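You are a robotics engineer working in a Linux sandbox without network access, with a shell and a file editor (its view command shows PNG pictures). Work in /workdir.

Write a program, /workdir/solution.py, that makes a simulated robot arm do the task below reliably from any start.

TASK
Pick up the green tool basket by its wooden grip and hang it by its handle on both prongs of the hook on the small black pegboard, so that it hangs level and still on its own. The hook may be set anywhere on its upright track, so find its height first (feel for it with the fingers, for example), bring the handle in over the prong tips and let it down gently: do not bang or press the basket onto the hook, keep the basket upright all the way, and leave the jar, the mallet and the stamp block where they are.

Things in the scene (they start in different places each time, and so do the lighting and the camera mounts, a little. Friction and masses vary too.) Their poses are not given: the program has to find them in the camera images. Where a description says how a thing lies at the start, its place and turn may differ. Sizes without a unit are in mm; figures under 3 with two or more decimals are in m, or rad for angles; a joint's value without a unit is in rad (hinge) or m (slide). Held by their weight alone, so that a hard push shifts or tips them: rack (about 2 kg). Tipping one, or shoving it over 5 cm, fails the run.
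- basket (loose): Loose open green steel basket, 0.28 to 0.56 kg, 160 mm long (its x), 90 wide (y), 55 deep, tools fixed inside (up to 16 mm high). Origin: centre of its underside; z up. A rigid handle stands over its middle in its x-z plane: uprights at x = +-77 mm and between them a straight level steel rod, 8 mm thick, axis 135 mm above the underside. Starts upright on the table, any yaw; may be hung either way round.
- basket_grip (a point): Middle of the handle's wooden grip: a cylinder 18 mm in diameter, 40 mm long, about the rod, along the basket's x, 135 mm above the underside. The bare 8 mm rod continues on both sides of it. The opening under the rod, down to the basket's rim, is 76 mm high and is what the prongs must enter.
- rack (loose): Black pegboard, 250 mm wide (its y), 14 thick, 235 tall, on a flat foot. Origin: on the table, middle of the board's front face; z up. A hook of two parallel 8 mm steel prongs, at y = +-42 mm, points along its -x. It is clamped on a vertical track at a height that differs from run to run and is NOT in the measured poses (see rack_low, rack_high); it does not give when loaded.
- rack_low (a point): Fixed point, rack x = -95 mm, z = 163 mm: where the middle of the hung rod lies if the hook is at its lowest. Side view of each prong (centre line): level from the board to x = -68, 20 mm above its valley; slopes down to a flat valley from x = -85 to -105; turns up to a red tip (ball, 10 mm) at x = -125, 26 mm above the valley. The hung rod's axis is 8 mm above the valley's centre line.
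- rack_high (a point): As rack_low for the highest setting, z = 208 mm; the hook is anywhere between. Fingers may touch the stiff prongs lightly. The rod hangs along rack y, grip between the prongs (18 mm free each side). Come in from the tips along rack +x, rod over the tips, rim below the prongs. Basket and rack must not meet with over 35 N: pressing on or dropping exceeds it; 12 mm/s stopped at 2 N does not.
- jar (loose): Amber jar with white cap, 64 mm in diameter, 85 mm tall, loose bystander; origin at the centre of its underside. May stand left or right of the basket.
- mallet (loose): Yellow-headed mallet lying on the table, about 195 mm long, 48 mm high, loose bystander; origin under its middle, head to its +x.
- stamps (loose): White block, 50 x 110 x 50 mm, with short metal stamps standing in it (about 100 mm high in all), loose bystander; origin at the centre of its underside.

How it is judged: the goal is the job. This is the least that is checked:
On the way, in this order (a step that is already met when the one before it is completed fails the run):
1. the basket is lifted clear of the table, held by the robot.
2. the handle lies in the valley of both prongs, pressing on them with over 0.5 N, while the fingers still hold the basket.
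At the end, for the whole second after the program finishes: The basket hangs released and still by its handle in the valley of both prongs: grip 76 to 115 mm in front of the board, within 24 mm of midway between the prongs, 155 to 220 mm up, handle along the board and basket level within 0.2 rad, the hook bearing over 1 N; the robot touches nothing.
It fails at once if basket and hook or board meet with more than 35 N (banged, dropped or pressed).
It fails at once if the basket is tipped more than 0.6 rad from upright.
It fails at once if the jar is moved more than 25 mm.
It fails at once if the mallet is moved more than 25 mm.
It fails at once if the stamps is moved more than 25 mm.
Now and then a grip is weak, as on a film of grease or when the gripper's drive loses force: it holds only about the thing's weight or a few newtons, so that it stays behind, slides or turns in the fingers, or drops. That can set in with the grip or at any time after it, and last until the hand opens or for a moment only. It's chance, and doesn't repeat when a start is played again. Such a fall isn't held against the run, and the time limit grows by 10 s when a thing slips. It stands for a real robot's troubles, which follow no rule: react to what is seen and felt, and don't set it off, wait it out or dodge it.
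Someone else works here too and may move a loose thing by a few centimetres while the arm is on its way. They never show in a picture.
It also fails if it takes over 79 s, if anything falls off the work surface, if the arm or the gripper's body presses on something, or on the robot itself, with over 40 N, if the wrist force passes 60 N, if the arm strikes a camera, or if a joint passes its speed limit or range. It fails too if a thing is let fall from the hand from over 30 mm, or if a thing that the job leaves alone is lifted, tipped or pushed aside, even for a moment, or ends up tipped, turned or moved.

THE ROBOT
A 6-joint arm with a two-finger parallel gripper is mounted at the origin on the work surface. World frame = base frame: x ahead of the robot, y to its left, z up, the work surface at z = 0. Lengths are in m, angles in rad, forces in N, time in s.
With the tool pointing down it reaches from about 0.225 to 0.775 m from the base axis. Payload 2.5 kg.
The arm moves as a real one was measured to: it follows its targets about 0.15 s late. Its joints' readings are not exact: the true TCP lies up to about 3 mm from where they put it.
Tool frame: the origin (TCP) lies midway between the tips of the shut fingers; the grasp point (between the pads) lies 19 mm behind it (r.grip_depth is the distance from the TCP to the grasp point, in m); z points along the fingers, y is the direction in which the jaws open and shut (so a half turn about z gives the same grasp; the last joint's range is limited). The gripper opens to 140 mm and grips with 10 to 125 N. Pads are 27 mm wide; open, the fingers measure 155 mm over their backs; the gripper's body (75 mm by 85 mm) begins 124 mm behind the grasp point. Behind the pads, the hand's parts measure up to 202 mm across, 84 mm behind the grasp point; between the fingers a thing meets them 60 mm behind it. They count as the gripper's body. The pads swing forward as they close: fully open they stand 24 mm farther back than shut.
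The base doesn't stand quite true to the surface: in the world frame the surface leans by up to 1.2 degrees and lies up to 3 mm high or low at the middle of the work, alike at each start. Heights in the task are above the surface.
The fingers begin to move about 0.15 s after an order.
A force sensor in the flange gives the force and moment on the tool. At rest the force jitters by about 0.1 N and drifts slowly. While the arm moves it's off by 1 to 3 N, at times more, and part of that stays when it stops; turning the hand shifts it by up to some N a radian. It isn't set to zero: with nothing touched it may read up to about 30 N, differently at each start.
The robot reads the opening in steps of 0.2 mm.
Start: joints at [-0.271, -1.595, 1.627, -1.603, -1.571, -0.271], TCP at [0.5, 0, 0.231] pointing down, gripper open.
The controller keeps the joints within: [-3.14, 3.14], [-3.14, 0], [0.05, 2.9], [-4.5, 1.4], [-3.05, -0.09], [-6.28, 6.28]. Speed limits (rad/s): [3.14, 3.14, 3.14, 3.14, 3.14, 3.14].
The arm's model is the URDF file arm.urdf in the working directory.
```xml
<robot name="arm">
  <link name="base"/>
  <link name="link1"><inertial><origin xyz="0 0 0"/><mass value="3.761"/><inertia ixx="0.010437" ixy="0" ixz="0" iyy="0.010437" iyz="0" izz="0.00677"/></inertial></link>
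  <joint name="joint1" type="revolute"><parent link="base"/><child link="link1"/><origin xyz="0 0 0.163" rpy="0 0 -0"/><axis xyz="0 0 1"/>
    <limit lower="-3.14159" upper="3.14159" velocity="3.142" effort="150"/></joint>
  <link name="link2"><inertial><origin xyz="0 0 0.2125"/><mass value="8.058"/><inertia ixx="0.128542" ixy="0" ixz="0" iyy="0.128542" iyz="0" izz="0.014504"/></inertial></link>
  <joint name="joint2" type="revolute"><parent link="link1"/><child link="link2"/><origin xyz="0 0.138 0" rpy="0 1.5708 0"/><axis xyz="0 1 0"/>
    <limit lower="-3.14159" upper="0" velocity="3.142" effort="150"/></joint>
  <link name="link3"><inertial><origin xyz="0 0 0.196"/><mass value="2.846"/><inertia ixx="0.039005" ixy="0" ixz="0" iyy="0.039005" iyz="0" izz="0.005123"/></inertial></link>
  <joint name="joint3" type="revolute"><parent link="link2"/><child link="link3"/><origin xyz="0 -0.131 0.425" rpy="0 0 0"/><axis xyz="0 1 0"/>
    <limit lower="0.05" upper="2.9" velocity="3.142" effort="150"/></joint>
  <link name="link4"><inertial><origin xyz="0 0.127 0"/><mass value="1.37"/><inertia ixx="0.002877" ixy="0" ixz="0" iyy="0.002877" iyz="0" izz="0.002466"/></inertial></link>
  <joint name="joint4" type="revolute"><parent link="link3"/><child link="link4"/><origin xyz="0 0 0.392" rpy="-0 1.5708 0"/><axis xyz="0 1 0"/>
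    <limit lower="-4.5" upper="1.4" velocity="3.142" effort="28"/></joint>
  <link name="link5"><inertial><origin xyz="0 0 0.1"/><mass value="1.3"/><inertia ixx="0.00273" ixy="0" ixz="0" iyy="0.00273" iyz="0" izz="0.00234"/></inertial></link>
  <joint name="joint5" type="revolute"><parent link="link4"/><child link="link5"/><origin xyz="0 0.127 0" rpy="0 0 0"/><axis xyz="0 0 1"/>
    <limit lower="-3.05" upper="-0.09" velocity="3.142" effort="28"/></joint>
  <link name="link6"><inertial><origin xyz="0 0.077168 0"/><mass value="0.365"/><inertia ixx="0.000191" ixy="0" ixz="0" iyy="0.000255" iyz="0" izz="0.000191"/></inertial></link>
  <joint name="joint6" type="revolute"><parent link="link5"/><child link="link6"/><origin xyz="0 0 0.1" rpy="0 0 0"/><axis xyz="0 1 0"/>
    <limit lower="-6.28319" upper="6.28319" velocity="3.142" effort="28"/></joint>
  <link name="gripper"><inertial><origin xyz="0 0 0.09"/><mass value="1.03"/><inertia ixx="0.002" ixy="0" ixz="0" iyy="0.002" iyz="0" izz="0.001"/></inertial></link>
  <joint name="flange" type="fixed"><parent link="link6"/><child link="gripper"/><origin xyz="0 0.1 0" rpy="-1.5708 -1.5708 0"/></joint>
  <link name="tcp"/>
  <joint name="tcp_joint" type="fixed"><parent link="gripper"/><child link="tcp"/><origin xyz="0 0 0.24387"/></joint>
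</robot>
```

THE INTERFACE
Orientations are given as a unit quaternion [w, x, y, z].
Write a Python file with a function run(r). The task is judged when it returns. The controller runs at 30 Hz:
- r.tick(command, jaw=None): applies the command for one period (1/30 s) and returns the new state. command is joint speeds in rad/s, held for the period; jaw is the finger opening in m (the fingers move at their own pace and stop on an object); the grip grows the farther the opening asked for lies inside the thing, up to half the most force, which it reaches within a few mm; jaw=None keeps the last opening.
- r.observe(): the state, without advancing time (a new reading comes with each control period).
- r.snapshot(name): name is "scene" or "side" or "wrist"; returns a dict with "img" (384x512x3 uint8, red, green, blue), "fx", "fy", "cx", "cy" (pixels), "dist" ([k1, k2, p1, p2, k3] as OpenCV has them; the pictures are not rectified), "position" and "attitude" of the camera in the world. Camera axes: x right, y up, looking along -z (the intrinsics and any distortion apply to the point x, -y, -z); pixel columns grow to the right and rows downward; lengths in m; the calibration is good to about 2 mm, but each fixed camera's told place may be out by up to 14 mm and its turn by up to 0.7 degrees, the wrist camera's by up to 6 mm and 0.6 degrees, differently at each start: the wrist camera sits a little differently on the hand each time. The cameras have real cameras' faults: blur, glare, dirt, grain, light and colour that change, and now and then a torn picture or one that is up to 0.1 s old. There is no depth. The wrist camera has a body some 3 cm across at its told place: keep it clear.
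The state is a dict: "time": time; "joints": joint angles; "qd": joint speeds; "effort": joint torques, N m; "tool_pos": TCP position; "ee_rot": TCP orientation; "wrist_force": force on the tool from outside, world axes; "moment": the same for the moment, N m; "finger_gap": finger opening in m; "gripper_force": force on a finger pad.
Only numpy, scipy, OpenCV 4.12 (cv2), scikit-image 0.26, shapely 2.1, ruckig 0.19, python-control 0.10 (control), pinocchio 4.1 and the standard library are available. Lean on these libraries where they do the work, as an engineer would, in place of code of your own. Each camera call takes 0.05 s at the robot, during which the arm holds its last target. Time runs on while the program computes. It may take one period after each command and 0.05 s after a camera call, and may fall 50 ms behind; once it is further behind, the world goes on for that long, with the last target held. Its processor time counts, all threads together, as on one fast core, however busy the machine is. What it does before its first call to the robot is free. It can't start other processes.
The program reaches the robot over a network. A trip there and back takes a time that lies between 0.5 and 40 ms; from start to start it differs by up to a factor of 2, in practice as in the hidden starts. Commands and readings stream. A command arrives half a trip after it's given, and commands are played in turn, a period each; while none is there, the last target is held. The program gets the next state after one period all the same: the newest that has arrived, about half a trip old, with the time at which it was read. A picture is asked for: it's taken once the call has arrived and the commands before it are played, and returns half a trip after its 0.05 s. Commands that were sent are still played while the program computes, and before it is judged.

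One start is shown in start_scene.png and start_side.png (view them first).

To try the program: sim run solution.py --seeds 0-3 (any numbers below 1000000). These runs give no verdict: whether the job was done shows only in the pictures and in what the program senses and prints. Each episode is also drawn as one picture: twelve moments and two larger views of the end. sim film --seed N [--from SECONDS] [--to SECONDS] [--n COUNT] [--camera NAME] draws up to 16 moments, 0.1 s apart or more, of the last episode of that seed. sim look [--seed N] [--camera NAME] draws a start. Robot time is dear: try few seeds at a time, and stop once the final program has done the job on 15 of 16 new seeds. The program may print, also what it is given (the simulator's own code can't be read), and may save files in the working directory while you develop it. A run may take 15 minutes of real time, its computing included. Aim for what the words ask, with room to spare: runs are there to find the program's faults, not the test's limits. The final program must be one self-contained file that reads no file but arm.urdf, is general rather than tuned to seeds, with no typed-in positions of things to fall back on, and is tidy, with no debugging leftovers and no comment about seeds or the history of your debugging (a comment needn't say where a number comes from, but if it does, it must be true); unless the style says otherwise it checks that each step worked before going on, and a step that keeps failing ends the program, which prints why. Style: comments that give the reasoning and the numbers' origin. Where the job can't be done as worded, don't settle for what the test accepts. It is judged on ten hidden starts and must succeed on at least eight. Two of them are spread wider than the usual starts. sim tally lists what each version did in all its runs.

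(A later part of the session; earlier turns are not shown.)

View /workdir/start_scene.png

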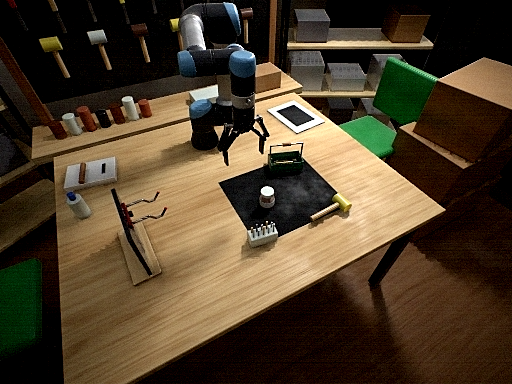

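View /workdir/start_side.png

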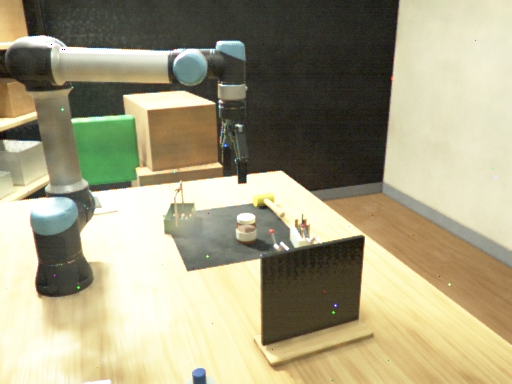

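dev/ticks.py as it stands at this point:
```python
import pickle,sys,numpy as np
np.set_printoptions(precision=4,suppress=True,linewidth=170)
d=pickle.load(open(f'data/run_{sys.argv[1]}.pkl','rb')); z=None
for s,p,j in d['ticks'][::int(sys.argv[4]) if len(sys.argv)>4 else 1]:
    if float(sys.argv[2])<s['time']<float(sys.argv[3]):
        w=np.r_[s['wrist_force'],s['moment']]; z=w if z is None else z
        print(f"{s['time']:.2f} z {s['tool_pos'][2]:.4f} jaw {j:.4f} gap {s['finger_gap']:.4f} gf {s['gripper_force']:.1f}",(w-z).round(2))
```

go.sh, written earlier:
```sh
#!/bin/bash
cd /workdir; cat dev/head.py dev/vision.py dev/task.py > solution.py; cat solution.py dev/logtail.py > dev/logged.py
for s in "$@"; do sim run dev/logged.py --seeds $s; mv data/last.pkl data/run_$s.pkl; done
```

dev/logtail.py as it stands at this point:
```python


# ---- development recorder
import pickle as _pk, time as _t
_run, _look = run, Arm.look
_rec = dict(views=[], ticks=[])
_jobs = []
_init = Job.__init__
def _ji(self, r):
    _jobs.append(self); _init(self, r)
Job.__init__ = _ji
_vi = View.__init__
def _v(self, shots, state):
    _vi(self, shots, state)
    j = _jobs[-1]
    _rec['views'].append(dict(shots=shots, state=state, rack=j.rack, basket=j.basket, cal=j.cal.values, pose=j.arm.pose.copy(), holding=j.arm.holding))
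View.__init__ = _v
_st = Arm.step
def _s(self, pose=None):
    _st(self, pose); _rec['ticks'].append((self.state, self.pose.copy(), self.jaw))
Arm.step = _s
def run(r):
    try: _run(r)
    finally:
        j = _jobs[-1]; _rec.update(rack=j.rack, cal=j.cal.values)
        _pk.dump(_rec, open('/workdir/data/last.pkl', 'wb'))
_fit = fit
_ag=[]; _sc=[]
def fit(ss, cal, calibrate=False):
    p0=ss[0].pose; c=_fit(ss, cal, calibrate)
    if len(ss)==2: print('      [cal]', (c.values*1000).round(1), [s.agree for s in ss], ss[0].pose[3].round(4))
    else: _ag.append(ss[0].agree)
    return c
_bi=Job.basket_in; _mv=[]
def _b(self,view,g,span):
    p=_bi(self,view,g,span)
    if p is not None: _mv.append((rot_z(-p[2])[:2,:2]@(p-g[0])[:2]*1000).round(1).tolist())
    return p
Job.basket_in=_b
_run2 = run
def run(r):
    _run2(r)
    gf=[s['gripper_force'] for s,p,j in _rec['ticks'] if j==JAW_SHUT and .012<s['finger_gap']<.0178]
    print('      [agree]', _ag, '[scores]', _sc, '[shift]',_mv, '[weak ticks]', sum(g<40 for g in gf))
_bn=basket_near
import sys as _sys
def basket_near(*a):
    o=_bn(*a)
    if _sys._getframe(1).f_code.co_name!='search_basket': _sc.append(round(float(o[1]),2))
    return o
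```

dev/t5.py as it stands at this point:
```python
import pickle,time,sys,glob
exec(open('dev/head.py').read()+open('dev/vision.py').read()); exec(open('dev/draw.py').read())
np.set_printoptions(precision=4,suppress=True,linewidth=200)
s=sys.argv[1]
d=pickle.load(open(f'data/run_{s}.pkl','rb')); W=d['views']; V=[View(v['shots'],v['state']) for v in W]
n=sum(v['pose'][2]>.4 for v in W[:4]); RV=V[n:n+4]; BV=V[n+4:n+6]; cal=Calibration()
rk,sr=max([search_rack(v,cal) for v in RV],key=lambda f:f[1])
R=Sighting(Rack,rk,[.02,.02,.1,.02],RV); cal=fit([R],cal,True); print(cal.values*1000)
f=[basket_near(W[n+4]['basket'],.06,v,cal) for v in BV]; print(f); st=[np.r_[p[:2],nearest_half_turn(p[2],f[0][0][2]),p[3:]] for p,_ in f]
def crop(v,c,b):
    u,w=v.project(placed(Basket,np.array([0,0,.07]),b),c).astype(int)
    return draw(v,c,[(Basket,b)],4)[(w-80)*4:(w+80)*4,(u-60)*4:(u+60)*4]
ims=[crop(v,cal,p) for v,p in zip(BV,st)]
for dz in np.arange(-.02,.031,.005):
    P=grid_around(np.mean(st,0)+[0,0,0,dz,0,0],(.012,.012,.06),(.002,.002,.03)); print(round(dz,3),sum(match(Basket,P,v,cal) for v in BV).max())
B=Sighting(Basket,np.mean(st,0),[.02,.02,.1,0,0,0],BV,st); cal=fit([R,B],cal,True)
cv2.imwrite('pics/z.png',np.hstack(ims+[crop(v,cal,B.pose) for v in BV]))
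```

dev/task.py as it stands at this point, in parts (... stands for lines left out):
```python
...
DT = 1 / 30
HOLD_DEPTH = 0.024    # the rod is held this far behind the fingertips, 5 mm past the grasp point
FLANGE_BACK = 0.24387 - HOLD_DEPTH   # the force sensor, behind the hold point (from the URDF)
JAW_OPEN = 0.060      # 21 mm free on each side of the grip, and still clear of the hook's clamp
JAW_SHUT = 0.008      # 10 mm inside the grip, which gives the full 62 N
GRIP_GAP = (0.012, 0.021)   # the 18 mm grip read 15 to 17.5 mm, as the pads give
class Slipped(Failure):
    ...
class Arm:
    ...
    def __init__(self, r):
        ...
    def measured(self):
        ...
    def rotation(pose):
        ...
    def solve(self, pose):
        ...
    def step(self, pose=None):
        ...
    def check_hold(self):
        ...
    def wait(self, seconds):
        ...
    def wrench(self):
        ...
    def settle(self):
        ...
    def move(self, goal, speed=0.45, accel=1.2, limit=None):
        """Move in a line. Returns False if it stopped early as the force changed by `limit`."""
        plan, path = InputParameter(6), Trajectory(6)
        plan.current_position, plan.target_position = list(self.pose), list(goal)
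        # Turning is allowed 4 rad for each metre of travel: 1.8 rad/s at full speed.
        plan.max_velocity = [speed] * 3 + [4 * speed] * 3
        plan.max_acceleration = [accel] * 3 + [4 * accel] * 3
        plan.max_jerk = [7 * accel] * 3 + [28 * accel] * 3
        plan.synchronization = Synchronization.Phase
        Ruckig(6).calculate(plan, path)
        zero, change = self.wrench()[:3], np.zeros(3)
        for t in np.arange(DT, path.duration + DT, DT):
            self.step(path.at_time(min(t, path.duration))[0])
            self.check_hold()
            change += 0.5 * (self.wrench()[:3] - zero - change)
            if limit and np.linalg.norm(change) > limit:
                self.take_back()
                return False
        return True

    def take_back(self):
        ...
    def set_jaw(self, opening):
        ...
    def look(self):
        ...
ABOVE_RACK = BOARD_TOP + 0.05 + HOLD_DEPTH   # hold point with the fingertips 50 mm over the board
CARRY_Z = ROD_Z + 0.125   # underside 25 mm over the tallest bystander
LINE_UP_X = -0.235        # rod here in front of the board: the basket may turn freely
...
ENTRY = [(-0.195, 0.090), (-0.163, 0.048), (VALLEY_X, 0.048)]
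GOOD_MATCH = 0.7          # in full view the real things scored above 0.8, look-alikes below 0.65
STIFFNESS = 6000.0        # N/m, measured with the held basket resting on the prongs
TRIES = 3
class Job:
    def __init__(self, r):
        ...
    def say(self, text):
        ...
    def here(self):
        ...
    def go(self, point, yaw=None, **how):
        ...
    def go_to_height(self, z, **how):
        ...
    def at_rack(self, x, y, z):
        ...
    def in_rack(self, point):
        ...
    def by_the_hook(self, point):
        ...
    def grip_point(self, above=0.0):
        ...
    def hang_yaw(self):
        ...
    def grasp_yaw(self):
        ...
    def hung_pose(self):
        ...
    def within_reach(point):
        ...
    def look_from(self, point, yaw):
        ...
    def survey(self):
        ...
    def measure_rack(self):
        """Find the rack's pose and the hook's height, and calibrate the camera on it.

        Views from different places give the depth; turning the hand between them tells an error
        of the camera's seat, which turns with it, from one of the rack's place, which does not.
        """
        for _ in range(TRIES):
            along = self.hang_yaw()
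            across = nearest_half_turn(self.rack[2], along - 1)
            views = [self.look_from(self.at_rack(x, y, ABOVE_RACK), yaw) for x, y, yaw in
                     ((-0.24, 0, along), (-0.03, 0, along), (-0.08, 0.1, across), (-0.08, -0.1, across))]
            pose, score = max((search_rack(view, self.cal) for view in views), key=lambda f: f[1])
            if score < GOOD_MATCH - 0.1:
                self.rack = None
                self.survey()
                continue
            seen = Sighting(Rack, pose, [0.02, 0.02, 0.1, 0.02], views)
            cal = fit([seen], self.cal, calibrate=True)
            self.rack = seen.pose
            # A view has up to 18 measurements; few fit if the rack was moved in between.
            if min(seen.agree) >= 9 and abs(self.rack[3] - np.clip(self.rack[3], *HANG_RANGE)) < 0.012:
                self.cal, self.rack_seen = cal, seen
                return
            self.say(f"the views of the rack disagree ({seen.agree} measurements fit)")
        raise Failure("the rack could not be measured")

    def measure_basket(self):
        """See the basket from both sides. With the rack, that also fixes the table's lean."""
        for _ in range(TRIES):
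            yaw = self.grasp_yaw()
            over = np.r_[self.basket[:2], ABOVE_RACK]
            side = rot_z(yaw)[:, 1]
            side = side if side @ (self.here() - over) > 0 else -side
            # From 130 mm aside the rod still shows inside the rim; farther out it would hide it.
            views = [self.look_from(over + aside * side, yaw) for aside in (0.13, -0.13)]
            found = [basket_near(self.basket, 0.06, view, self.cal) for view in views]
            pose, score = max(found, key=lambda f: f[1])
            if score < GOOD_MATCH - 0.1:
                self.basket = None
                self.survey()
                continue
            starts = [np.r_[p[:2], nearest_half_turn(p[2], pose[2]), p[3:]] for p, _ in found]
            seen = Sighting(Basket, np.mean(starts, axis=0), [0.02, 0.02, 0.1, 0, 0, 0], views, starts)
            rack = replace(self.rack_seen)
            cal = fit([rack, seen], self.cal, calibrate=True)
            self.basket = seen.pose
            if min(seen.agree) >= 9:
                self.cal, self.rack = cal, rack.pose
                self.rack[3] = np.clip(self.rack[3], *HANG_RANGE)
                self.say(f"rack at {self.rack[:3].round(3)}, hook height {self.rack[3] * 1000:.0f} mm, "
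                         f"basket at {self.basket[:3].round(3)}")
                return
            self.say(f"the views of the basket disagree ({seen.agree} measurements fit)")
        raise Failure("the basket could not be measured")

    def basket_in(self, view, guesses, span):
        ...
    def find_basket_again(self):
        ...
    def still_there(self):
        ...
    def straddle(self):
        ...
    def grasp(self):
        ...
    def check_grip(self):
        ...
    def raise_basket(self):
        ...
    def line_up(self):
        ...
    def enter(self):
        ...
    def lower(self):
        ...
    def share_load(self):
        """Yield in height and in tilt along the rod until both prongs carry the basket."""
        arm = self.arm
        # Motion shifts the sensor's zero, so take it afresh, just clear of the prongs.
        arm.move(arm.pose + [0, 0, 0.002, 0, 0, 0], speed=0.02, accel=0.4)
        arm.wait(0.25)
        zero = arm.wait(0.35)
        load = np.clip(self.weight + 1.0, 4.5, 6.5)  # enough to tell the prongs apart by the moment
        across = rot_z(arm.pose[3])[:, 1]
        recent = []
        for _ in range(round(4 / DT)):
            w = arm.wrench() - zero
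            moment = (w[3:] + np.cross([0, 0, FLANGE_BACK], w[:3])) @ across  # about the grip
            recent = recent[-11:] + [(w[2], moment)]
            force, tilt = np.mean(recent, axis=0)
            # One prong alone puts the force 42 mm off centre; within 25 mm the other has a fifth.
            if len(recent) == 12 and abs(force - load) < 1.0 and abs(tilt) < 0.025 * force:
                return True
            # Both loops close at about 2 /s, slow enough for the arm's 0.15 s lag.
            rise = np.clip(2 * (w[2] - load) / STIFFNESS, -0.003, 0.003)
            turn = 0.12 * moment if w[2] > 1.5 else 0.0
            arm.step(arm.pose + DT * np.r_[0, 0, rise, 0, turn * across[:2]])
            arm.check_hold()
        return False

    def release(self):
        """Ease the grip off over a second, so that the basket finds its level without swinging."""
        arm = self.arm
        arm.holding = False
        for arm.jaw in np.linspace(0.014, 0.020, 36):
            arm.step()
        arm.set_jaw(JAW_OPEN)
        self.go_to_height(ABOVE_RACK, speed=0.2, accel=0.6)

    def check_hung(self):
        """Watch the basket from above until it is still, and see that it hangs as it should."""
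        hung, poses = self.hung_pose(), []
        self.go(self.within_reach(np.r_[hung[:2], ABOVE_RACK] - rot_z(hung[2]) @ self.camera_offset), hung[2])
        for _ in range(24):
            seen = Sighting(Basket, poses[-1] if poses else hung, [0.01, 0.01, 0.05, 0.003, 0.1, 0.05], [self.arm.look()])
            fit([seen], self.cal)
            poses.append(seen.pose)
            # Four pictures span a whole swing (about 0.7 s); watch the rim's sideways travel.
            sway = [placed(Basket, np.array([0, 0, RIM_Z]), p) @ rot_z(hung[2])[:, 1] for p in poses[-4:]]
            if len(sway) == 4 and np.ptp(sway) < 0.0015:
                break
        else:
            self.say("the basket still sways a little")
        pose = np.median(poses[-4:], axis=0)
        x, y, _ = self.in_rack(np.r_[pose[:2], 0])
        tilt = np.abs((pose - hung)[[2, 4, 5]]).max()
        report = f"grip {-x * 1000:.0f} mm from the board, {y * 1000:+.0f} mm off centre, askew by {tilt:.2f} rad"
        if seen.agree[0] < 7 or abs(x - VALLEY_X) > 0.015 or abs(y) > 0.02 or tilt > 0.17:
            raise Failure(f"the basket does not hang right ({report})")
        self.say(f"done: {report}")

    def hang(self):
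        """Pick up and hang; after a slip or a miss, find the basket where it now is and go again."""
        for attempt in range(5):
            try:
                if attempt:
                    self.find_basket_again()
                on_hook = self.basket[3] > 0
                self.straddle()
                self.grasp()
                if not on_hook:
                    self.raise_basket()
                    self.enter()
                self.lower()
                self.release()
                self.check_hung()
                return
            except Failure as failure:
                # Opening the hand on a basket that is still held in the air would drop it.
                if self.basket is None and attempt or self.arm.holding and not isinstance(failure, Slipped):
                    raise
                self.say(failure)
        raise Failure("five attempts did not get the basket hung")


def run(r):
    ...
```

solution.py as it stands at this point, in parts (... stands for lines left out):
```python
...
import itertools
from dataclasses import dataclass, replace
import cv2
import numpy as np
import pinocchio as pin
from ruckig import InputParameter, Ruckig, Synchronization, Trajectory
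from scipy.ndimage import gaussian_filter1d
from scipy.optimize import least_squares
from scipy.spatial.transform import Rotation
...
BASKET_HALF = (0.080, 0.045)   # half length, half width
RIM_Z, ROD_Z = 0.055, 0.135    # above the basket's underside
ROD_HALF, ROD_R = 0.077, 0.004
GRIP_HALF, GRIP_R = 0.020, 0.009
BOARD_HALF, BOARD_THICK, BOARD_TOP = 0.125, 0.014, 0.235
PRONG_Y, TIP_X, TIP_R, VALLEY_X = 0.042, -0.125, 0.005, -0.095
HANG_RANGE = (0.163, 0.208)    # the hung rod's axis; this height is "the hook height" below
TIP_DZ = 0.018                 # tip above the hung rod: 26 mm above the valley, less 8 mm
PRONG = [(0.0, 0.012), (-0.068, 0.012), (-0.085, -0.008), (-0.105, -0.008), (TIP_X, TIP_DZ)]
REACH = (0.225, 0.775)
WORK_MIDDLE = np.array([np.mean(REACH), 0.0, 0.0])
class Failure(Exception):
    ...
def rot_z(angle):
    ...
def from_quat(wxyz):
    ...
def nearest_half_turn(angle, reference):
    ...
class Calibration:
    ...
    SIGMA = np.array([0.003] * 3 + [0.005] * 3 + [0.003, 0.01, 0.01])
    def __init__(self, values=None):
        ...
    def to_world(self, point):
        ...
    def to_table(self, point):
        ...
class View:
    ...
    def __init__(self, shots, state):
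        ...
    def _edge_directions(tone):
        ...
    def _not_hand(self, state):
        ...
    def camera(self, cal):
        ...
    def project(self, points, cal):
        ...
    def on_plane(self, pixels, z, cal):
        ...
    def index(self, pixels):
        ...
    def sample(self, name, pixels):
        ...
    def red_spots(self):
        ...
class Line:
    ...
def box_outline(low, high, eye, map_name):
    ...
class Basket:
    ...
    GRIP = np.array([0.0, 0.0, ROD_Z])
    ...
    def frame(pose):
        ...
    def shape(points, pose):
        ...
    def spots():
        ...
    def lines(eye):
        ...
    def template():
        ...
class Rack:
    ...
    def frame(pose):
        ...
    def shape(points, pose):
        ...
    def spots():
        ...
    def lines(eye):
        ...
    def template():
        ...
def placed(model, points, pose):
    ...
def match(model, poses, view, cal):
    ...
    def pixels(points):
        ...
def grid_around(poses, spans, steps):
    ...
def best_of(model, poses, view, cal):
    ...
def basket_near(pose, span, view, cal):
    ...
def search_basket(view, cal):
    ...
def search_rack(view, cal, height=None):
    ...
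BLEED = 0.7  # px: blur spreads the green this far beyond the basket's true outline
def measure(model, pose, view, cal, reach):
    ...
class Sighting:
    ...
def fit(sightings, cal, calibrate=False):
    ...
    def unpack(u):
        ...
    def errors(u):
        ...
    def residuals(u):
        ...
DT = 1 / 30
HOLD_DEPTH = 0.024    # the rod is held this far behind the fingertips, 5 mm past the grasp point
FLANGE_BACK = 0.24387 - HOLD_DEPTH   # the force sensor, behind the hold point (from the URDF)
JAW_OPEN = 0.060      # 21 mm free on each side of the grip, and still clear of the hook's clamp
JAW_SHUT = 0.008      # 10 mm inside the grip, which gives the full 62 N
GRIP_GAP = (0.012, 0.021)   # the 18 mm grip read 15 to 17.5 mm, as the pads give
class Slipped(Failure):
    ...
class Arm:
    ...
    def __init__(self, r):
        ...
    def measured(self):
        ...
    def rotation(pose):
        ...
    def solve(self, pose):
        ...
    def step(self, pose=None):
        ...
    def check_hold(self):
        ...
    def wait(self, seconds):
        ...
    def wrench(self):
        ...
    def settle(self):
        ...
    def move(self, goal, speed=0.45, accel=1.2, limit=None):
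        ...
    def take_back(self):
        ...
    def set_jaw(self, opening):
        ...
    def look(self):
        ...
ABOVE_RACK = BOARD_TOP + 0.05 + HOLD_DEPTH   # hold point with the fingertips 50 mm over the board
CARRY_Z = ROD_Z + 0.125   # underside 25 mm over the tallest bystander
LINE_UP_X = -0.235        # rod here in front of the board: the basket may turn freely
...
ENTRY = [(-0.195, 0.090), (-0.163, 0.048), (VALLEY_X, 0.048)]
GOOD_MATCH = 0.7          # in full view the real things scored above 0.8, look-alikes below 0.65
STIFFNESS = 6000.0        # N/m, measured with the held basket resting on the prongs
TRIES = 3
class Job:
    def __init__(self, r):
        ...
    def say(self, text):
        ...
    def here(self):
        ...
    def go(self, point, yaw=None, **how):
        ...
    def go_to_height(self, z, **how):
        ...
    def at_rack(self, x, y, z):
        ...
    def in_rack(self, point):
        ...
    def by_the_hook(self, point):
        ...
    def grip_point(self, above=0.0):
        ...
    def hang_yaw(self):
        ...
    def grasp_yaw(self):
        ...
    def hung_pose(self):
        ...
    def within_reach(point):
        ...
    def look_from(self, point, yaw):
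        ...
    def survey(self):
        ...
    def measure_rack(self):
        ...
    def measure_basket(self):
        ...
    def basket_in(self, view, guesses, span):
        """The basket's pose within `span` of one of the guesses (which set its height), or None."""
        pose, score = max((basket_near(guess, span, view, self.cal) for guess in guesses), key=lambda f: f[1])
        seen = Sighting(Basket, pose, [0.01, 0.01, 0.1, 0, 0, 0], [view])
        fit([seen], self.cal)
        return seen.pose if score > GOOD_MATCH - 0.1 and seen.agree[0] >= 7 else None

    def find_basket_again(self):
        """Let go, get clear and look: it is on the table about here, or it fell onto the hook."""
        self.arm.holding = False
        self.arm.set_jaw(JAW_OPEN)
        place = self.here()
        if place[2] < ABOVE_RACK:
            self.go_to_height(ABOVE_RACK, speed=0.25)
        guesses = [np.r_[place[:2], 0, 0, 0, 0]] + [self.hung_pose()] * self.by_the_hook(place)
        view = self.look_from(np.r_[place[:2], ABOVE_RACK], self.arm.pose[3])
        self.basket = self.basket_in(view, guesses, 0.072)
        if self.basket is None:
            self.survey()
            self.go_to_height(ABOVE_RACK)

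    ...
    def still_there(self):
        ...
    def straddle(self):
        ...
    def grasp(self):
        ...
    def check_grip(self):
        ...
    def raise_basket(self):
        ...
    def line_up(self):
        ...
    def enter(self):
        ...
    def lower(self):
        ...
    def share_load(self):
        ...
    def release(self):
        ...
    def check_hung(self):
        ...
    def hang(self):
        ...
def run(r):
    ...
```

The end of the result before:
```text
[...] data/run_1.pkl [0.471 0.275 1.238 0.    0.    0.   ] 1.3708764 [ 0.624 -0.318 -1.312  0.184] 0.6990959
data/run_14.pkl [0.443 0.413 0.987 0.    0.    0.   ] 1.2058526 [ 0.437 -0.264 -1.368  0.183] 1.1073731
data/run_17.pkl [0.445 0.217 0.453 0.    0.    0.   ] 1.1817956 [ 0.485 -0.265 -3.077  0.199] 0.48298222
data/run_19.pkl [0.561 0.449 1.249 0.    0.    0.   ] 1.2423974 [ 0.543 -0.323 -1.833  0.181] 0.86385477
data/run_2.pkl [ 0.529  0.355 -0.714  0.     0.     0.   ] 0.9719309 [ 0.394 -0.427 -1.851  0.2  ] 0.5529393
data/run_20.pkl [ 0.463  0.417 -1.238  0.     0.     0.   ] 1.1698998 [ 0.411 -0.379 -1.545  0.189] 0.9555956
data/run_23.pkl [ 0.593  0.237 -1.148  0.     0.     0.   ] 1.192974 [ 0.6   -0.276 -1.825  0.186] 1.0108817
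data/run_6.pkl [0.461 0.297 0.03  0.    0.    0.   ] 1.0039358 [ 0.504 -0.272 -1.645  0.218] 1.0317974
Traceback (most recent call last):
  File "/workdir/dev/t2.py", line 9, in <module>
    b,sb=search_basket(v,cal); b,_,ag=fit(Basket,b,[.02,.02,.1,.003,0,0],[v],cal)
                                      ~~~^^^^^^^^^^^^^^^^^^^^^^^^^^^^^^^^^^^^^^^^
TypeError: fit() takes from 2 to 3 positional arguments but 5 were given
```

```bash
cd /workdir; python3 - <<'E'
s=open('dev/task.py').read()
a=s.index("        pose, score = max((basket_near(guess, span"); b=s.index("    def find_basket_again")
s=s[:a]+'''        # The tools lie along the rod and can draw the search aside, so the guesses compete too.
        starts = guesses + [basket_near(guess, span, view, self.cal)[0] for guess in guesses]
        best, most = None, 0.75  # true poses came to 0.9 and more, even half hidden and in glare
        for start in starts:
            seen = Sighting(Basket, start, [0.01, 0.01, 0.1, 0, 0, 0], [view])
            fit([seen], self.cal)
            evidence = match(Basket, seen.pose[None], view, self.cal)[0] + 0.03 * seen.agree[0]
            if evidence > most and seen.agree[0] >= 7:
                best, most = seen.pose, evidence
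        return best

'''+s[b:]
open('dev/task.py','w').write(s)
s=open('dev/logtail.py').read()
s=s.replace("    if p is not None: _mv.append(","    if p is not None: _sc.append(('m',round(float(match(Basket,p[None],view,self.cal)[0]),2))); _mv.append(")
open('dev/logtail.py','w').write(s)
E
cat > dev/inject.py <<'E'

_st2=Arm.step; _inj=dict(n=0,done=False)
def _s2(self,pose=None):
    j=_jobs[-1]
    if self.holding and not _inj['done'] and _inj['n']==0:
        x,y,z=j.in_rack(j.here())
        if WHEN(x,y,z,j): _inj['n']=1; print('      [inject]',self.state['time'],x,y,z)
    if 0<_inj['n']<=7:
        _inj['n']+=1; keep=self.jaw; self.jaw=0.024; _st2(self,pose); self.jaw=keep
        if _inj['n']==8: _inj['done']=True
    else: _st2(self,pose)
Arm.step=_s2
E
cat > dev/inj.sh <<'E'
#!/bin/bash
cd /workdir; cat dev/head.py dev/vision.py dev/task.py > solution.py
(cat solution.py dev/logtail.py dev/inject.py; echo "WHEN=lambda x,y,z,j: $2") > dev/injected.py
sim run dev/injected.py --seeds $1; mv data/last.pkl data/run_i$1.pkl
E
chmod +x dev/inj.sh; dev/inj.sh 3 "z>.25 and -.34<x"; dev/inj.sh 4 "z<.26 and -.16<x<0 and abs(y)<.02"; dev/inj.sh 5 "-.1<x<0 and abs(y)<.02 and z<j.rack[3]+.04"
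```

```text
seed 3: ran (45.52 s, 1.72 s of it while the program computed)
  peaks (forces smoothed over 0.04 s; joint_speed as a share of its limit): {'wrist_N': 4.72, 'joint_speed': 0.69}; upsets: ['basket was moved 25 mm at 0.5 s']
  printed:
          [cal] [ -0.3  -0.9   1.6  -2.3   2.9 -10.3   3.2  23.6  -3.5] [[18, 16, 18, 17], [18, 20]] 0.1697
     13.2 s  rack at [ 0.531 -0.399 -1.522], hook height 170 mm, basket at [ 0.492  0.143 -1.347]
     18.1 s  lifted the basket, 4.5 N
          [inject] 20.0917 -0.33438650911594126 -0.038277952994673604 0.2600000000000001
     20.6 s  the basket slid out of the fingers
     27.2 s  lifted the basket, 4.4 N
     39.6 s  the handle rests on both prongs, -2 mm from the height seen
     44.1 s  done: grip 96 mm from the board, +1 mm off centre, askew by 0.01 rad
          [agree] [[18, 16, 18, 17], [14], [14], [9], [9], [8], [20], [16], [15], [11], [11], [15], [20], [20], [20], [20]] [scores] [1.31, 1.39, 1.22, ('m', 1.11), 1.0, ('m', 1.02), 1.36, ('m', 1.38), 1.04, ('m', 0.99), 0.9, ('m', 0.88)] [shift] [[0.2, -1.3], [0.8, -1.1], [-28.9, 56.6], [-0.6, 0.2], [0.2, -0.7]] [weak ticks] 3
seed 3 drawn, picture: /workdir/pics/film_22_3.png
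1 run
seed 4: ran (50.93 s, 1.52 s of it while the program computed)
  peaks (forces smoothed over 0.04 s; joint_speed as a share of its limit): {'wrist_N': 5.81, 'joint_speed': 0.68}
  printed:
          [cal] [ 0.6  0.9 -1.7 -3.2 -0.8 -5.6 -0.4 25.1 -3.3] [[18, 16, 17, 18], [20, 17]] 0.1941
     13.4 s  rack at [ 0.561 -0.422 -1.822], hook height 194 mm, basket at [ 0.503  0.195 -1.546]
     17.9 s  lifted the basket, 5.1 N
          [inject] 23.3917 -0.15928782670080752 -9.619571995984754e-17 0.24212494833135617
     23.9 s  the basket slid out of the fingers
     31.3 s  lifted the basket, 5.3 N
     45.0 s  the handle rests on both prongs, -5 mm from the height seen
     49.6 s  done: grip 95 mm from the board, +0 mm off centre, askew by 0.03 rad
          [agree] [[18, 16, 17, 18], [16], [16], [11], [11], [16], [13], [8], [16], [10], [14], [14], [11], [11], [18], [19], [19], [19], [20]] [scores] [1.25, 1.26, 1.09, ('m', 1.07), 1.04, ('m', 0.97), 0.95, 0.68, ('m', 0.93), 0.95, ('m', 0.94), 0.95, ('m', 0.96)] [shift] [[0.6, -0.3], [0.6, -0.4], [-14.9, 7.6], [-1.1, -1.3], [0.4, -1.3]] [weak ticks] 3
seed 4 drawn, picture: /workdir/pics/film_23_4.png
1 run
seed 5: ran (44.7 s, 1.83 s of it while the program computed)
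  peaks (forces smoothed over 0.04 s; joint_speed as a share of its limit): {'wrist_N': 6.43, 'joint_speed': 0.72}
  printed:
          [cal] [ -1.6   2.5  -0.4  -6.9   0.2 -16.9   0.5  23.5  -4.5] [[18, 18, 17, 18], [17, 20]] 0.1685
     11.6 s  rack at [ 0.438 -0.291 -1.698], hook height 169 mm, basket at [ 0.439  0.145 -0.272]
     16.2 s  lifted the basket, 5.7 N
          [inject] 22.5167 -0.09499999999999999 2.377177812926576e-18 0.20795486254147103
     23.0 s  the basket slid out of the fingers
     30.5 s  lifted the basket, 6.1 N
     34.3 s  the handle rests on both prongs, +0 mm from the height seen
     43.3 s  the basket still sways a little
     43.3 s  done: grip 95 mm from the board, +2 mm off centre, askew by 0.04 rad
          [agree] [[18, 18, 17, 18], [12], [12], [12], [12], [14], [12], [16], [13], [16], [13], [13], [13], [13], [20], [20], [20], [19], [16], [20], [20], [20], [20], [19], [20], [20], [20], [20], [20], [20], [20], [20], [19], [19], [19], [19], [19], [19]] [scores] [1.3, 1.37, 1.18, ('m', 1.11), 1.04, ('m', 1.03), 0.96, 0.87, ('m', 0.83), 0.87, ('m', 0.8), 0.88, ('m', 0.83)] [shift] [[0.3, -0.9], [0.9, -0.0], [0.9, -1.3], [-1.3, -0.1], [1.9, -0.5]] [weak ticks] 3
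seed 5 drawn, picture: /workdir/pics/film_24_5.png
1 run
```

```bash
cd /workdir; cat > dev/sway.py <<'E'
import pickle,time,sys,glob
exec(open('dev/head.py').read()+open('dev/vision.py').read())
np.set_printoptions(precision=2,suppress=True,linewidth=200)
for s in sys.argv[1:]:
    d=pickle.load(open(f'data/run_{s}.pkl','rb')); W=d['views']; cal=Calibration(d['cal']); R=d['rack']; out=[]
    last=[w for w in W if abs(w['pose']-W[-1]['pose']).max()<1e-6 and w['state']['time']>W[-1]['state']['time']-7]
    h=np.r_[placed(Rack,np.array([VALLEY_X,0,0,0]),R)[:2],W[-1]['pose'][3],R[3]-ROD_Z,0,0]; p=h
    for w in last:
      for sh in w['shots']:
        S=Sighting(Basket,h,[0.01, 0.01, 0.05, 0.003, 0.1, 0.05],[View([sh],w['state'])]); fit([S],cal)
        out.append(((placed(Basket,np.array([0,0,RIM_Z]),S.pose)-np.r_[h[:2],0])@rot_z(h[2])[:,1]*1000))
    print(s,np.array(out))
E
OMP_NUM_THREADS=1 python3 dev/sway.py i5 i4 i3 23 17 20; python3 dev/ticks.py i5 34 36.4 2; sim film --seed 5 --from 34 --to 38 --n 16 --camera wrist
```

```text
i5 [ 5.59  4.2   1.54 -5.58 -7.37 -7.97 -4.26 -1.15  2.36 -6.26  5.83  3.93 -2.96 -5.67 -7.   -5.94 -3.46 -0.61  5.37 -6.43  5.5  -0.53 -3.12 -5.82 -6.85 -5.57 -3.2   3.49  5.21  5.64  2.47 -0.59 -3.26
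 -6.83 -6.57 -5.23  1.12  3.51  4.96  4.07  1.72 -0.97 -6.07 -6.57 -6.16 -1.54  1.13  3.48  5.06  3.95  1.41 -4.47 -6.05 -6.39 -3.47 -1.2   1.5   5.01  4.57  3.11 -2.25 -4.45 -5.83 -5.05 -3.25 -0.92
  4.07  4.63  4.43 -0.17 -2.46 -4.47]
i4 [-2.46 -2.52 -2.49 -2.54 -2.55 -2.54 -2.54 -2.55 -2.54 -2.5  -2.59 -2.47]
i3 [-0.82 -0.87 -0.86 -0.74 -0.82 -0.81 -0.83 -0.84 -0.83 -0.86 -0.85 -0.84]
23 [-0.23 -0.12 -0.09 -0.16 -0.14 -0.21 -0.18 -0.06 -0.01 -0.1  -0.2  -0.15 -0.23 -0.17 -0.18 -0.13 -0.13 -0.16 -0.2  -0.14 -0.17 -0.19 -0.14 -0.19]
17 [-0.31 -0.39 -0.11 -0.35 -0.2  -0.38 -0.19 -0.25 -0.28 -0.08 -0.08 -0.12]
20 [-0.62 -0.61 -0.63 -0.61 -0.55 -0.68 -0.64 -0.61 -0.63 -0.52 -0.61 -0.61]
34.03 z 0.1404 jaw 0.0080 gap 0.0150 gf 63.4 [0. 0. 0. 0. 0. 0.]
34.10 z 0.1404 jaw 0.0080 gap 0.0150 gf 63.5 [-0.1   0.72  0.31  0.02 -0.01 -0.01]
34.17 z 0.1404 jaw 0.0080 gap 0.0150 gf 63.5 [-0.03  0.05  0.65  0.02 -0.02 -0.01]
34.23 z 0.1404 jaw 0.0080 gap 0.0150 gf 63.5 [-0.1   0.17  0.8   0.03  0.01 -0.01]
34.30 z 0.1403 jaw 0.0080 gap 0.0150 gf 63.5 [ 0.1   0.14  0.5   0.02 -0.02 -0.  ]
34.37 z 0.1403 jaw 0.0140 gap 0.0150 gf 63.5 [ 0.02  0.31  0.56  0.04 -0.01  0.01]
34.43 z 0.1403 jaw 0.0143 gap 0.0150 gf 63.5 [-0.02  0.24  0.7   0.01 -0.03 -0.01]
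34.50 z 0.1403 jaw 0.0147 gap 0.0150 gf 63.5 [ 0.04  0.33  0.72  0.01 -0.04  0.01]
34.57 z 0.1403 jaw 0.0150 gap 0.0150 gf 63.5 [ 0.28  0.16  0.81  0.   -0.05 -0.  ]
34.63 z 0.1403 jaw 0.0154 gap 0.0152 gf 59.9 [-0.05  0.18  0.21 -0.01 -0.06  0.  ]
34.70 z 0.1403 jaw 0.0157 gap 0.0155 gf 53.1 [ 0.23  0.36  0.25 -0.03 -0.09  0.  ]
34.77 z 0.1403 jaw 0.0161 gap 0.0157 gf 46.4 [ 0.41 -0.2  -0.45 -0.03 -0.13  0.02]
34.83 z 0.1403 jaw 0.0164 gap 0.0159 gf 39.8 [ 0.33  0.   -0.46 -0.06 -0.15  0.02]
34.90 z 0.1403 jaw 0.0167 gap 0.0164 gf 33.3 [ 0.48  0.38 -0.76 -0.08 -0.17  0.02]
34.97 z 0.1402 jaw 0.0171 gap 0.0166 gf 27.1 [ 0.14 -0.14 -0.93 -0.1  -0.2   0.02]
35.03 z 0.1402 jaw 0.0174 gap 0.0168 gf 21.0 [ 0.72  0.03 -1.34 -0.1  -0.22  0.02]
35.10 z 0.1402 jaw 0.0178 gap 0.0172 gf 15.0 [ 0.33 -0.18 -1.58 -0.08 -0.24  0.01]
35.17 z 0.1402 jaw 0.0181 gap 0.0175 gf 9.3 [ 0.97 -0.11 -1.65 -0.1  -0.28  0.02]
35.23 z 0.1402 jaw 0.0185 gap 0.0177 gf 4.0 [ 0.81 -0.14 -1.37 -0.07 -0.37 -0.02]
35.30 z 0.1402 jaw 0.0188 gap 0.0181 gf 0.4 [ 0.85  0.1  -0.59  0.09 -0.26 -0.01]
35.37 z 0.1403 jaw 0.0191 gap 0.0184 gf 0.2 [ 0.43  0.45 -0.18  0.06 -0.24 -0.01]
35.43 z 0.1403 jaw 0.0195 gap 0.0188 gf 0.2 [ 0.57  0.1  -0.52  0.04 -0.25 -0.01]
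35.50 z 0.1403 jaw 0.0198 gap 0.0190 gf 0.1 [ 1.1   0.11 -0.04 -0.   -0.22 -0.  ]
35.57 z 0.1403 jaw 0.0600 gap 0.0195 gf 0.0 [ 0.32 -0.41  0.14 -0.07 -0.22  0.  ]
35.63 z 0.1403 jaw 0.0600 gap 0.0197 gf 0.0 [ 0.68 -0.27 -0.09 -0.08 -0.22 -0.  ]
35.70 z 0.1403 jaw 0.0600 gap 0.0224 gf 0.0 [ 0.71 -0.47  0.1  -0.09 -0.22 -0.01]
35.77 z 0.1403 jaw 0.0600 gap 0.0381 gf 0.0 [ 0.76 -0.28 -0.03 -0.08 -0.21 -0.  ]
35.83 z 0.1403 jaw 0.0600 gap 0.0549 gf 0.0 [ 0.55 -0.44 -0.06 -0.07 -0.22 -0.01]
35.90 z 0.1403 jaw 0.0600 gap 0.0600 gf 0.0 [ 0.8  -0.21 -0.27 -0.08 -0.21  0.  ]
35.97 z 0.1403 jaw 0.0600 gap 0.0600 gf 0.0 [ 0.67 -0.12 -0.   -0.08 -0.22  0.01]
36.03 z 0.1403 jaw 0.0600 gap 0.0600 gf 0.0 [ 0.61 -0.46  0.4  -0.08 -0.21  0.01]
36.10 z 0.1403 jaw 0.0600 gap 0.0600 gf 0.0 [ 1.15 -0.24 -0.3  -0.08 -0.21 -0.  ]
36.17 z 0.1406 jaw 0.0600 gap 0.0600 gf 0.0 [ 0.89 -0.2  -0.69 -0.09 -0.23 -0.01]
36.23 z 0.1418 jaw 0.0600 gap 0.0600 gf 0.0 [ 1.19 -0.64 -0.7  -0.09 -0.22 -0.01]
36.30 z 0.1448 jaw 0.0600 gap 0.0600 gf 0.0 [ 0.72  0.   -0.77 -0.06 -0.23 -0.01]
36.37 z 0.1501 jaw 0.0600 gap 0.0600 gf 0.0 [ 0.53 -1.08 -1.48 -0.1  -0.21  0.01]
picture: /workdir/pics/part_0_5.png
```

```bash
cd /workdir; python3 - <<'E'
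s=open('dev/task.py').read()
def rep(a,b):
    global s
    assert s.count(a)==1,a
    s=s.replace(a,b)
a=s.index("    def release(self)"); b=s.index("        pose = np.median(poses[-4:]")
s=s[:a]+'''    def release(self):
        """Let the pads' force die away, so that the basket creeps to its level against their friction.

        The hook hardly damps it: let go at once while a little askew, it would swing for a minute.
        """
        arm = self.arm
        arm.holding, arm.jaw, slack = False, arm.state["finger_gap"], 0.0
        while slack < 0.6 and arm.jaw < GRIP_GAP[1]:
            force = arm.state["gripper_force"]
            # The force falls by 17 N for each mm (measured), so this halves it every 0.45 s.
            arm.jaw += DT * max(1.5 * force / 17000, 0.0001)
            slack += DT * (force < 0.7)
            arm.step()
        if arm.set_jaw(JAW_OPEN) < JAW_OPEN - 0.01:
            raise Failure("the fingers do not open")
        self.go_to_height(ABOVE_RACK, speed=0.2, accel=0.6)

    def check_hung(self):
        """Watch the basket from above until it is still, and see that it hangs as it should."""
        hung, poses = self.hung_pose(), []
        view = self.look_from(np.r_[hung[:2], ABOVE_RACK], hung[2])
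        while True:
            seen = Sighting(Basket, hung, [0.01, 0.01, 0.05, 0.003, 0.1, 0.05], [view])
            fit([seen], self.cal)
            poses.append(seen.pose)
            # Four pictures span a whole swing (0.7 s); a still rim wanders by about 0.2 mm in them.
            sway = [placed(Basket, np.array([0, 0, RIM_Z]), p) @ rot_z(hung[2])[:, 1] for p in poses[-4:]]
            if len(sway) == 4 and np.ptp(sway) < 0.0012:
                break
            # Taking hold again calms it, but needs about 20 s; failing that, wait while time lasts.
            left = TIME_LIMIT - self.arm.state["time"]
            if left < 3:
                self.say("the basket still sways, and time is up")
                break
            if len(poses) >= 10 and left > 24:
                raise Failure(f"the basket sways by {np.ptp(sway) * 1000:.1f} mm")
            view = self.arm.look()
'''+s[b:]
rep("TRIES = 3\n","TRIES = 3\nTIME_LIMIT = 79.0\n")
open('dev/task.py','w').write(s)
E
dev/inj.sh 5 "-.1<x<0 and abs(y)<.02 and z<j.rack[3]+.04"; dev/inj.sh 7 "-.122<x<0 and abs(y)<.02 and z<j.rack[3]+.06";  OMP_NUM_THREADS=1 python3 dev/sway.py i5 i7
```

```text
seed 5: ran (42.75 s, 1.93 s of it while the program computed)
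  peaks (forces smoothed over 0.04 s; joint_speed as a share of its limit): {'wrist_N': 6.42, 'joint_speed': 0.72}
  printed:
          [cal] [ -1.8   2.5  -0.4  -6.9   0.7 -16.8   0.5  23.4  -4.4] [[18, 18, 17, 18], [18, 20]] 0.1685
     11.3 s  rack at [ 0.438 -0.291 -1.698], hook height 168 mm, basket at [ 0.439  0.145 -0.273]
     16.1 s  lifted the basket, 5.8 N
          [inject] 22.4333 -0.09499999999999995 -1.0160529998088911e-16 0.2079214370773956
     22.9 s  the basket slid out of the fingers
     30.6 s  lifted the basket, 5.8 N
     34.5 s  the handle rests on both prongs, +0 mm from the height seen
     41.4 s  done: grip 95 mm from the board, +3 mm off centre, askew by 0.03 rad
          [agree] [[18, 18, 17, 18], [12], [12], [13], [12], [14], [12], [16], [12], [16], [12], [12], [11], [11], [18], [18], [18], [18]] [scores] [1.3, 1.37, 1.15, ('m', 1.07), 1.03, ('m', 1.03), 0.95, 0.85, ('m', 0.92), 0.89, ('m', 0.82), 0.93, ('m', 0.93)] [shift] [[0.2, -0.9], [1.6, 0.2], [1.1, -1.3], [-1.4, 0.0], [1.2, -0.4]] [weak ticks] 3
seed 5 drawn, picture: /workdir/pics/film_25_5.png
1 run
seed 7: ran (42.68 s, 1.83 s of it while the program computed)
  peaks (forces smoothed over 0.04 s; joint_speed as a share of its limit): {'wrist_N': 5.65, 'joint_speed': 0.69}
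  printed:
          [cal] [ 1.5 -1.7  1.  -1.9 -1.3 -6.5  2.8 23.9 -0.1] [[18, 16, 18, 14], [19, 17]] 0.1795
     11.8 s  rack at [ 0.538 -0.336 -1.736], hook height 179 mm, basket at [ 0.505  0.395 -0.322]
     16.5 s  lifted the basket, 5.0 N
          [inject] 22.85 -0.12119687932787916 6.224874867854154e-17 0.22748852225522517
     23.3 s  the basket slid out of the fingers
     30.7 s  lifted the basket, 5.0 N
     34.8 s  the handle rests on both prongs, +0 mm from the height seen
     41.3 s  done: grip 94 mm from the board, -3 mm off centre, askew by 0.04 rad
          [agree] [[18, 15, 18, 14], [14], [14], [11], [11], [16], [8], [14], [10], [15], [12], [12], [10], [10], [17], [18], [18], [18]] [scores] [1.08, 1.35, 1.16, ('m', 1.12), 1.06, ('m', 1.06), 1.01, 1.05, ('m', 0.96), 0.99, ('m', 0.89), 0.84, ('m', 0.77)] [shift] [[0.4, -0.0], [1.0, 0.2], [-3.5, -4.6], [-0.1, 1.9], [0.0, 0.0]] [weak ticks] 3
seed 7 drawn, picture: /workdir/pics/film_26_7.png
1 run
i5 [-0.89 -1.02 -1.32 -1.27 -1.22 -0.87 -1.28 -0.89 -1.08 -1.3  -0.98 -1.01]
i7 [-3.02 -2.92 -2.88 -2.95 -2.82 -2.9  -2.96 -2.81 -2.67 -2.64 -2.89 -2.79]
```

```bash
cd /workdir; python3 - <<'E'
s=open('dev/task.py').read()
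def rep(a,b):
    global s
    assert s.count(a)==1,a
    s=s.replace(a,b)
rep('''            self.survey()
            self.go_to_height(ABOVE_RACK)
''','''            self.survey()
            self.go_to_height(ABOVE_RACK)
        # One picture tells the height poorly, but a rod that fell behind the tips is on the hook.
        x, y, _ = self.in_rack(self.grip_point())
        self.basket[3] = self.rack[3] - ROD_Z if TIP_X + 0.012 < x < 0 and abs(y) < PRONG_Y else 0.0
''')
rep('''        for _ in range(TRIES):
            arm.settle()
            if self.go_to_height(hook - 0.02, speed=0.01, accel=0.2, limit=2):
                raise Failure("the handle did not meet the prongs")
            if self.share_load():
                self.say(f"the handle rests on both prongs, {(self.here()[2] - hook) * 1000:+.0f} mm from the height seen")
                return
        raise Failure("the handle does not settle on both prongs")
''','''        for _ in range(2 * TRIES):  # the sensor's error in motion can pass for a touch
            arm.settle()
            if self.go_to_height(hook - 0.02, speed=0.01, accel=0.2, limit=2):
                break
            if self.share_load():
                self.say(f"felt the hook {(self.here()[2] - hook) * 1000:+.0f} mm from the height seen")
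                return
        raise Failure("the handle did not meet the prongs")
''')
rep('''        """Yield in height and in tilt along the rod until both prongs carry the basket."""''','''        """Yield in height and tilt until both prongs carry the basket; False if they aren't there."""''')
rep('''        for _ in range(round(4 / DT)):
''','''        for t in np.arange(0, 7, DT):
''')
rep('''                return True
            # Both loops''','''                self.say(f"both prongs carry it: {force:.1f} N, {abs(tilt) / force * 1000:.0f} mm off centre")
                return True
            if t > 2.5 and force < 1.0:
                return False
            # Both loops''')
rep('''            arm.check_hold()
        return False
''','''            arm.check_hold()
        self.say("the load stays uneven; the basket will level itself as the grip eases")
        return True
''')
a=s.index("        for attempt in range(5):"); b=s.index("def run(r)")
s=s[:a]+'''        for attempt in range(5):
            if attempt:
                self.find_basket_again()
            try:
                on_hook = self.basket[3] > 0
                self.straddle()
                self.grasp()
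                if not on_hook:
                    self.raise_basket()
                    self.enter()
                self.lower()
                self.release()
                self.check_hung()
                return
            except Failure as failure:
                if self.arm.holding and not isinstance(failure, Slipped):
                    raise  # opening the hand now would drop the basket
                self.say(failure)
        raise Failure("five attempts did not get the basket hung")


'''+s[b:]
open('dev/task.py','w').write(s)
s=open('dev/logtail.py').read()
s+='''
_mo=Arm.move; _gd={}
def _m(self,goal,speed=0.45,accel=1.2,limit=None):
    n=len(_rec['ticks']); z=self.wrench()[:3]; ok=_mo(self,goal,speed,accel,limit)
    if limit:
        c=np.zeros(3); m=0; T=_rec['ticks'][n:]
        for s,p,j in (T if ok else T[:-8]): c+=.5*(s['wrist_force']-z-c); m=max(m,np.linalg.norm(c))
        _gd[limit]=max(_gd.get(limit,0),round(float(m),1))
    return ok
Arm.move=_m
_run3=run
def run(r):
    _run3(r); print('      [guards]',_gd)
'''
s=s.replace("print('      [agree]', _ag, '[scores]', _sc, '[shift]',_mv,","print('      [minagree]', min(min(a) for a in _ag), '[minscore]', min(a if isinstance(a,float) else a[1] for a in _sc), '[shift]',_mv,")
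open('dev/logtail.py','w').write(s)
E
dev/go.sh 100 101 102 103 104 105 2>&1 | grep -v "1 run"
```

```text
seed 100: ran (36.33 s, 0.85 s of it while the program computed)
  peaks (forces smoothed over 0.04 s; joint_speed as a share of its limit): {'wrist_N': 5.01, 'joint_speed': 0.68}
  printed:
          [cal] [ -0.4  -3.4   0.4  -0.9   1.4 -16.    2.6  23.6  -2.6] [[18, 12, 14, 18], [19, 20]] 0.2093
     11.3 s  rack at [ 0.557 -0.262 -1.846], hook height 208 mm, basket at [ 0.46   0.315 -1.15 ]
     15.8 s  lifted the basket, 4.1 N
     28.8 s  both prongs carry it: 4.2 N, 8 mm off centre
     28.8 s  felt the hook +0 mm from the height seen
     35.0 s  done: grip 96 mm from the board, +1 mm off centre, askew by 0.02 rad
          [minagree] 9 [minscore] 0.96 [shift] [[0.1, 0.0], [0.1, -0.4]] [weak ticks] 1
          [guards] {20: 2.7, 10: 1.0, 6: 1.4, 4: 1.1, 2: 1.1}
seed 100 drawn, picture: /workdir/pics/film_27_100.png
seed 101: ran (38.95 s, 1.03 s of it while the program computed)
  peaks (forces smoothed over 0.04 s; joint_speed as a share of its limit): {'wrist_N': 5.19, 'joint_speed': 0.69}
  printed:
          [cal] [-0.1 -3.2  0.6 -1.6 -2.1 -5.3  2.8 23.1 -4.6] [[18, 17, 17, 18], [17, 19]] 0.179
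     13.0 s  rack at [ 0.56  -0.358 -1.514], hook height 179 mm, basket at [ 0.526  0.321 -0.404]
     17.6 s  lifted the basket, 3.7 N
     31.2 s  both prongs carry it: 3.8 N, 20 mm off centre
     31.2 s  felt the hook -2 mm from the height seen
     37.5 s  done: grip 95 mm from the board, +1 mm off centre, askew by 0.01 rad
          [minagree] 11 [minscore] 0.91 [shift] [[-0.2, -0.4], [-0.1, 0.2]] [weak ticks] 1
          [guards] {20: 2.5, 10: 1.0, 6: 1.1, 4: 0.9, 2: 0.9}
seed 101 drawn, picture: /workdir/pics/film_28_101.png
seed 102: ran (37.34 s, 1.06 s of it while the program computed)
  peaks (forces smoothed over 0.04 s; joint_speed as a share of its limit): {'wrist_N': 5.64, 'joint_speed': 0.7}; upsets: ['basket was moved 26 mm at 12.3 s']
  printed:
          [cal] [ 0.4  1.4 -1.8 -6.6 -1.7 -8.1 -0.5 20.8 -3.2] [[18, 17, 18, 18], [20, 17]] 0.1964
     11.6 s  rack at [ 0.487 -0.342 -1.693], hook height 196 mm, basket at [0.398 0.185 0.03 ]
     13.1 s  the basket is 25 mm from where it was
     17.0 s  lifted the basket, 5.1 N
     29.9 s  both prongs carry it: 5.2 N, 10 mm off centre
     29.9 s  felt the hook -3 mm from the height seen
     36.0 s  done: grip 95 mm from the board, -0 mm off centre, askew by 0.01 rad
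          [minagree] 10 [minscore] 0.97 [shift] [[-23.0, 9.0], [-0.1, 0.3], [0.3, 0.1]] [weak ticks] 1
          [guards] {20: 2.7, 10: 1.4, 6: 1.5, 4: 1.4, 2: 1.1}
seed 102 drawn, picture: /workdir/pics/film_29_102.png
seed 103: ran (38.73 s, 1.46 s of it while the program computed)
  peaks (forces smoothed over 0.04 s; joint_speed as a share of its limit): {'wrist_N': 6.32, 'joint_speed': 0.74}; upsets: ['basket was moved 18 mm at 13.3 s']
  printed:
          [cal] [ -2.8  -2.9  -0.3  -0.5  -0.3 -12.3   1.9  22.2  -6.6] [[16, 9, 15, 18], [18, 19]] 0.2039
     12.4 s  rack at [ 0.386 -0.342 -1.356], hook height 204 mm, basket at [0.429 0.203 1.302]
     14.1 s  the basket is 19 mm from where it was
     18.1 s  lifted the basket, 6.1 N
     30.8 s  both prongs carry it: 5.5 N, 5 mm off centre
     30.8 s  felt the hook -2 mm from the height seen
     37.4 s  done: grip 95 mm from the board, +1 mm off centre, askew by 0.01 rad
          [minagree] 9 [minscore] 0.97 [shift] [[-18.1, -4.7], [0.2, -0.1], [0.0, -0.6]] [weak ticks] 1
          [guards] {20: 3.2, 10: 1.5, 6: 1.3, 4: 1.0, 2: 1.0}
seed 103 drawn, picture: /workdir/pics/film_30_103.png
seed 104: ran (36.69 s, 1.31 s of it while the program computed)
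  peaks (forces smoothed over 0.04 s; joint_speed as a share of its limit): {'wrist_N': 5.9, 'joint_speed': 0.66}
  printed:
          [cal] [  1.8  -4.4  -0.2  -7.1  -3.4 -11.5   2.3  19.3   1.8] [[18, 18, 16, 18], [20, 16]] 0.1837
     11.5 s  rack at [ 0.644 -0.283 -1.794], hook height 184 mm, basket at [ 0.535  0.128 -0.096]
     16.1 s  lifted the basket, 5.5 N
     28.9 s  both prongs carry it: 5.5 N, 8 mm off centre
     28.9 s  felt the hook -4 mm from the height seen
     35.3 s  done: grip 94 mm from the board, +2 mm off centre, askew by 0.02 rad
          [minagree] 10 [minscore] 1.06 [shift] [[-0.4, -0.3], [0.9, 0.3]] [weak ticks] 1
          [guards] {20: 2.9, 10: 1.0, 6: 1.2, 4: 1.2, 2: 0.8}
seed 104 drawn, picture: /workdir/pics/film_31_104.png
seed 105: ran (38.82 s, 1.09 s of it while the program computed)
  peaks (forces smoothed over 0.04 s; joint_speed as a share of its limit): {'wrist_N': 6.2, 'joint_speed': 0.71}; upsets: ['basket was moved 29 mm at 13.4 s']
  printed:
          [cal] [-4.4  0.4  0.5 -4.  -2.2 -4.5  1.9 21.7 -4. ] [[18, 16, 18, 16], [17, 17]] 0.1838
     12.4 s  rack at [ 0.5   -0.288 -1.564], hook height 184 mm, basket at [0.456 0.061 1.534]
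     14.0 s  the basket is 29 mm from where it was
     17.9 s  lifted the basket, 5.8 N
     31.2 s  both prongs carry it: 5.5 N, 8 mm off centre
     31.2 s  felt the hook -3 mm from the height seen
     37.5 s  done: grip 96 mm from the board, +0 mm off centre, askew by 0.01 rad
          [minagree] 8 [minscore] 0.81 [shift] [[20.0, -21.7], [-0.1, -0.5], [0.0, 0.7]] [weak ticks] 1
          [guards] {20: 3.0, 10: 1.5, 6: 1.5, 4: 1.5, 2: 1.0}
seed 105 drawn, picture: /workdir/pics/film_32_105.png
```

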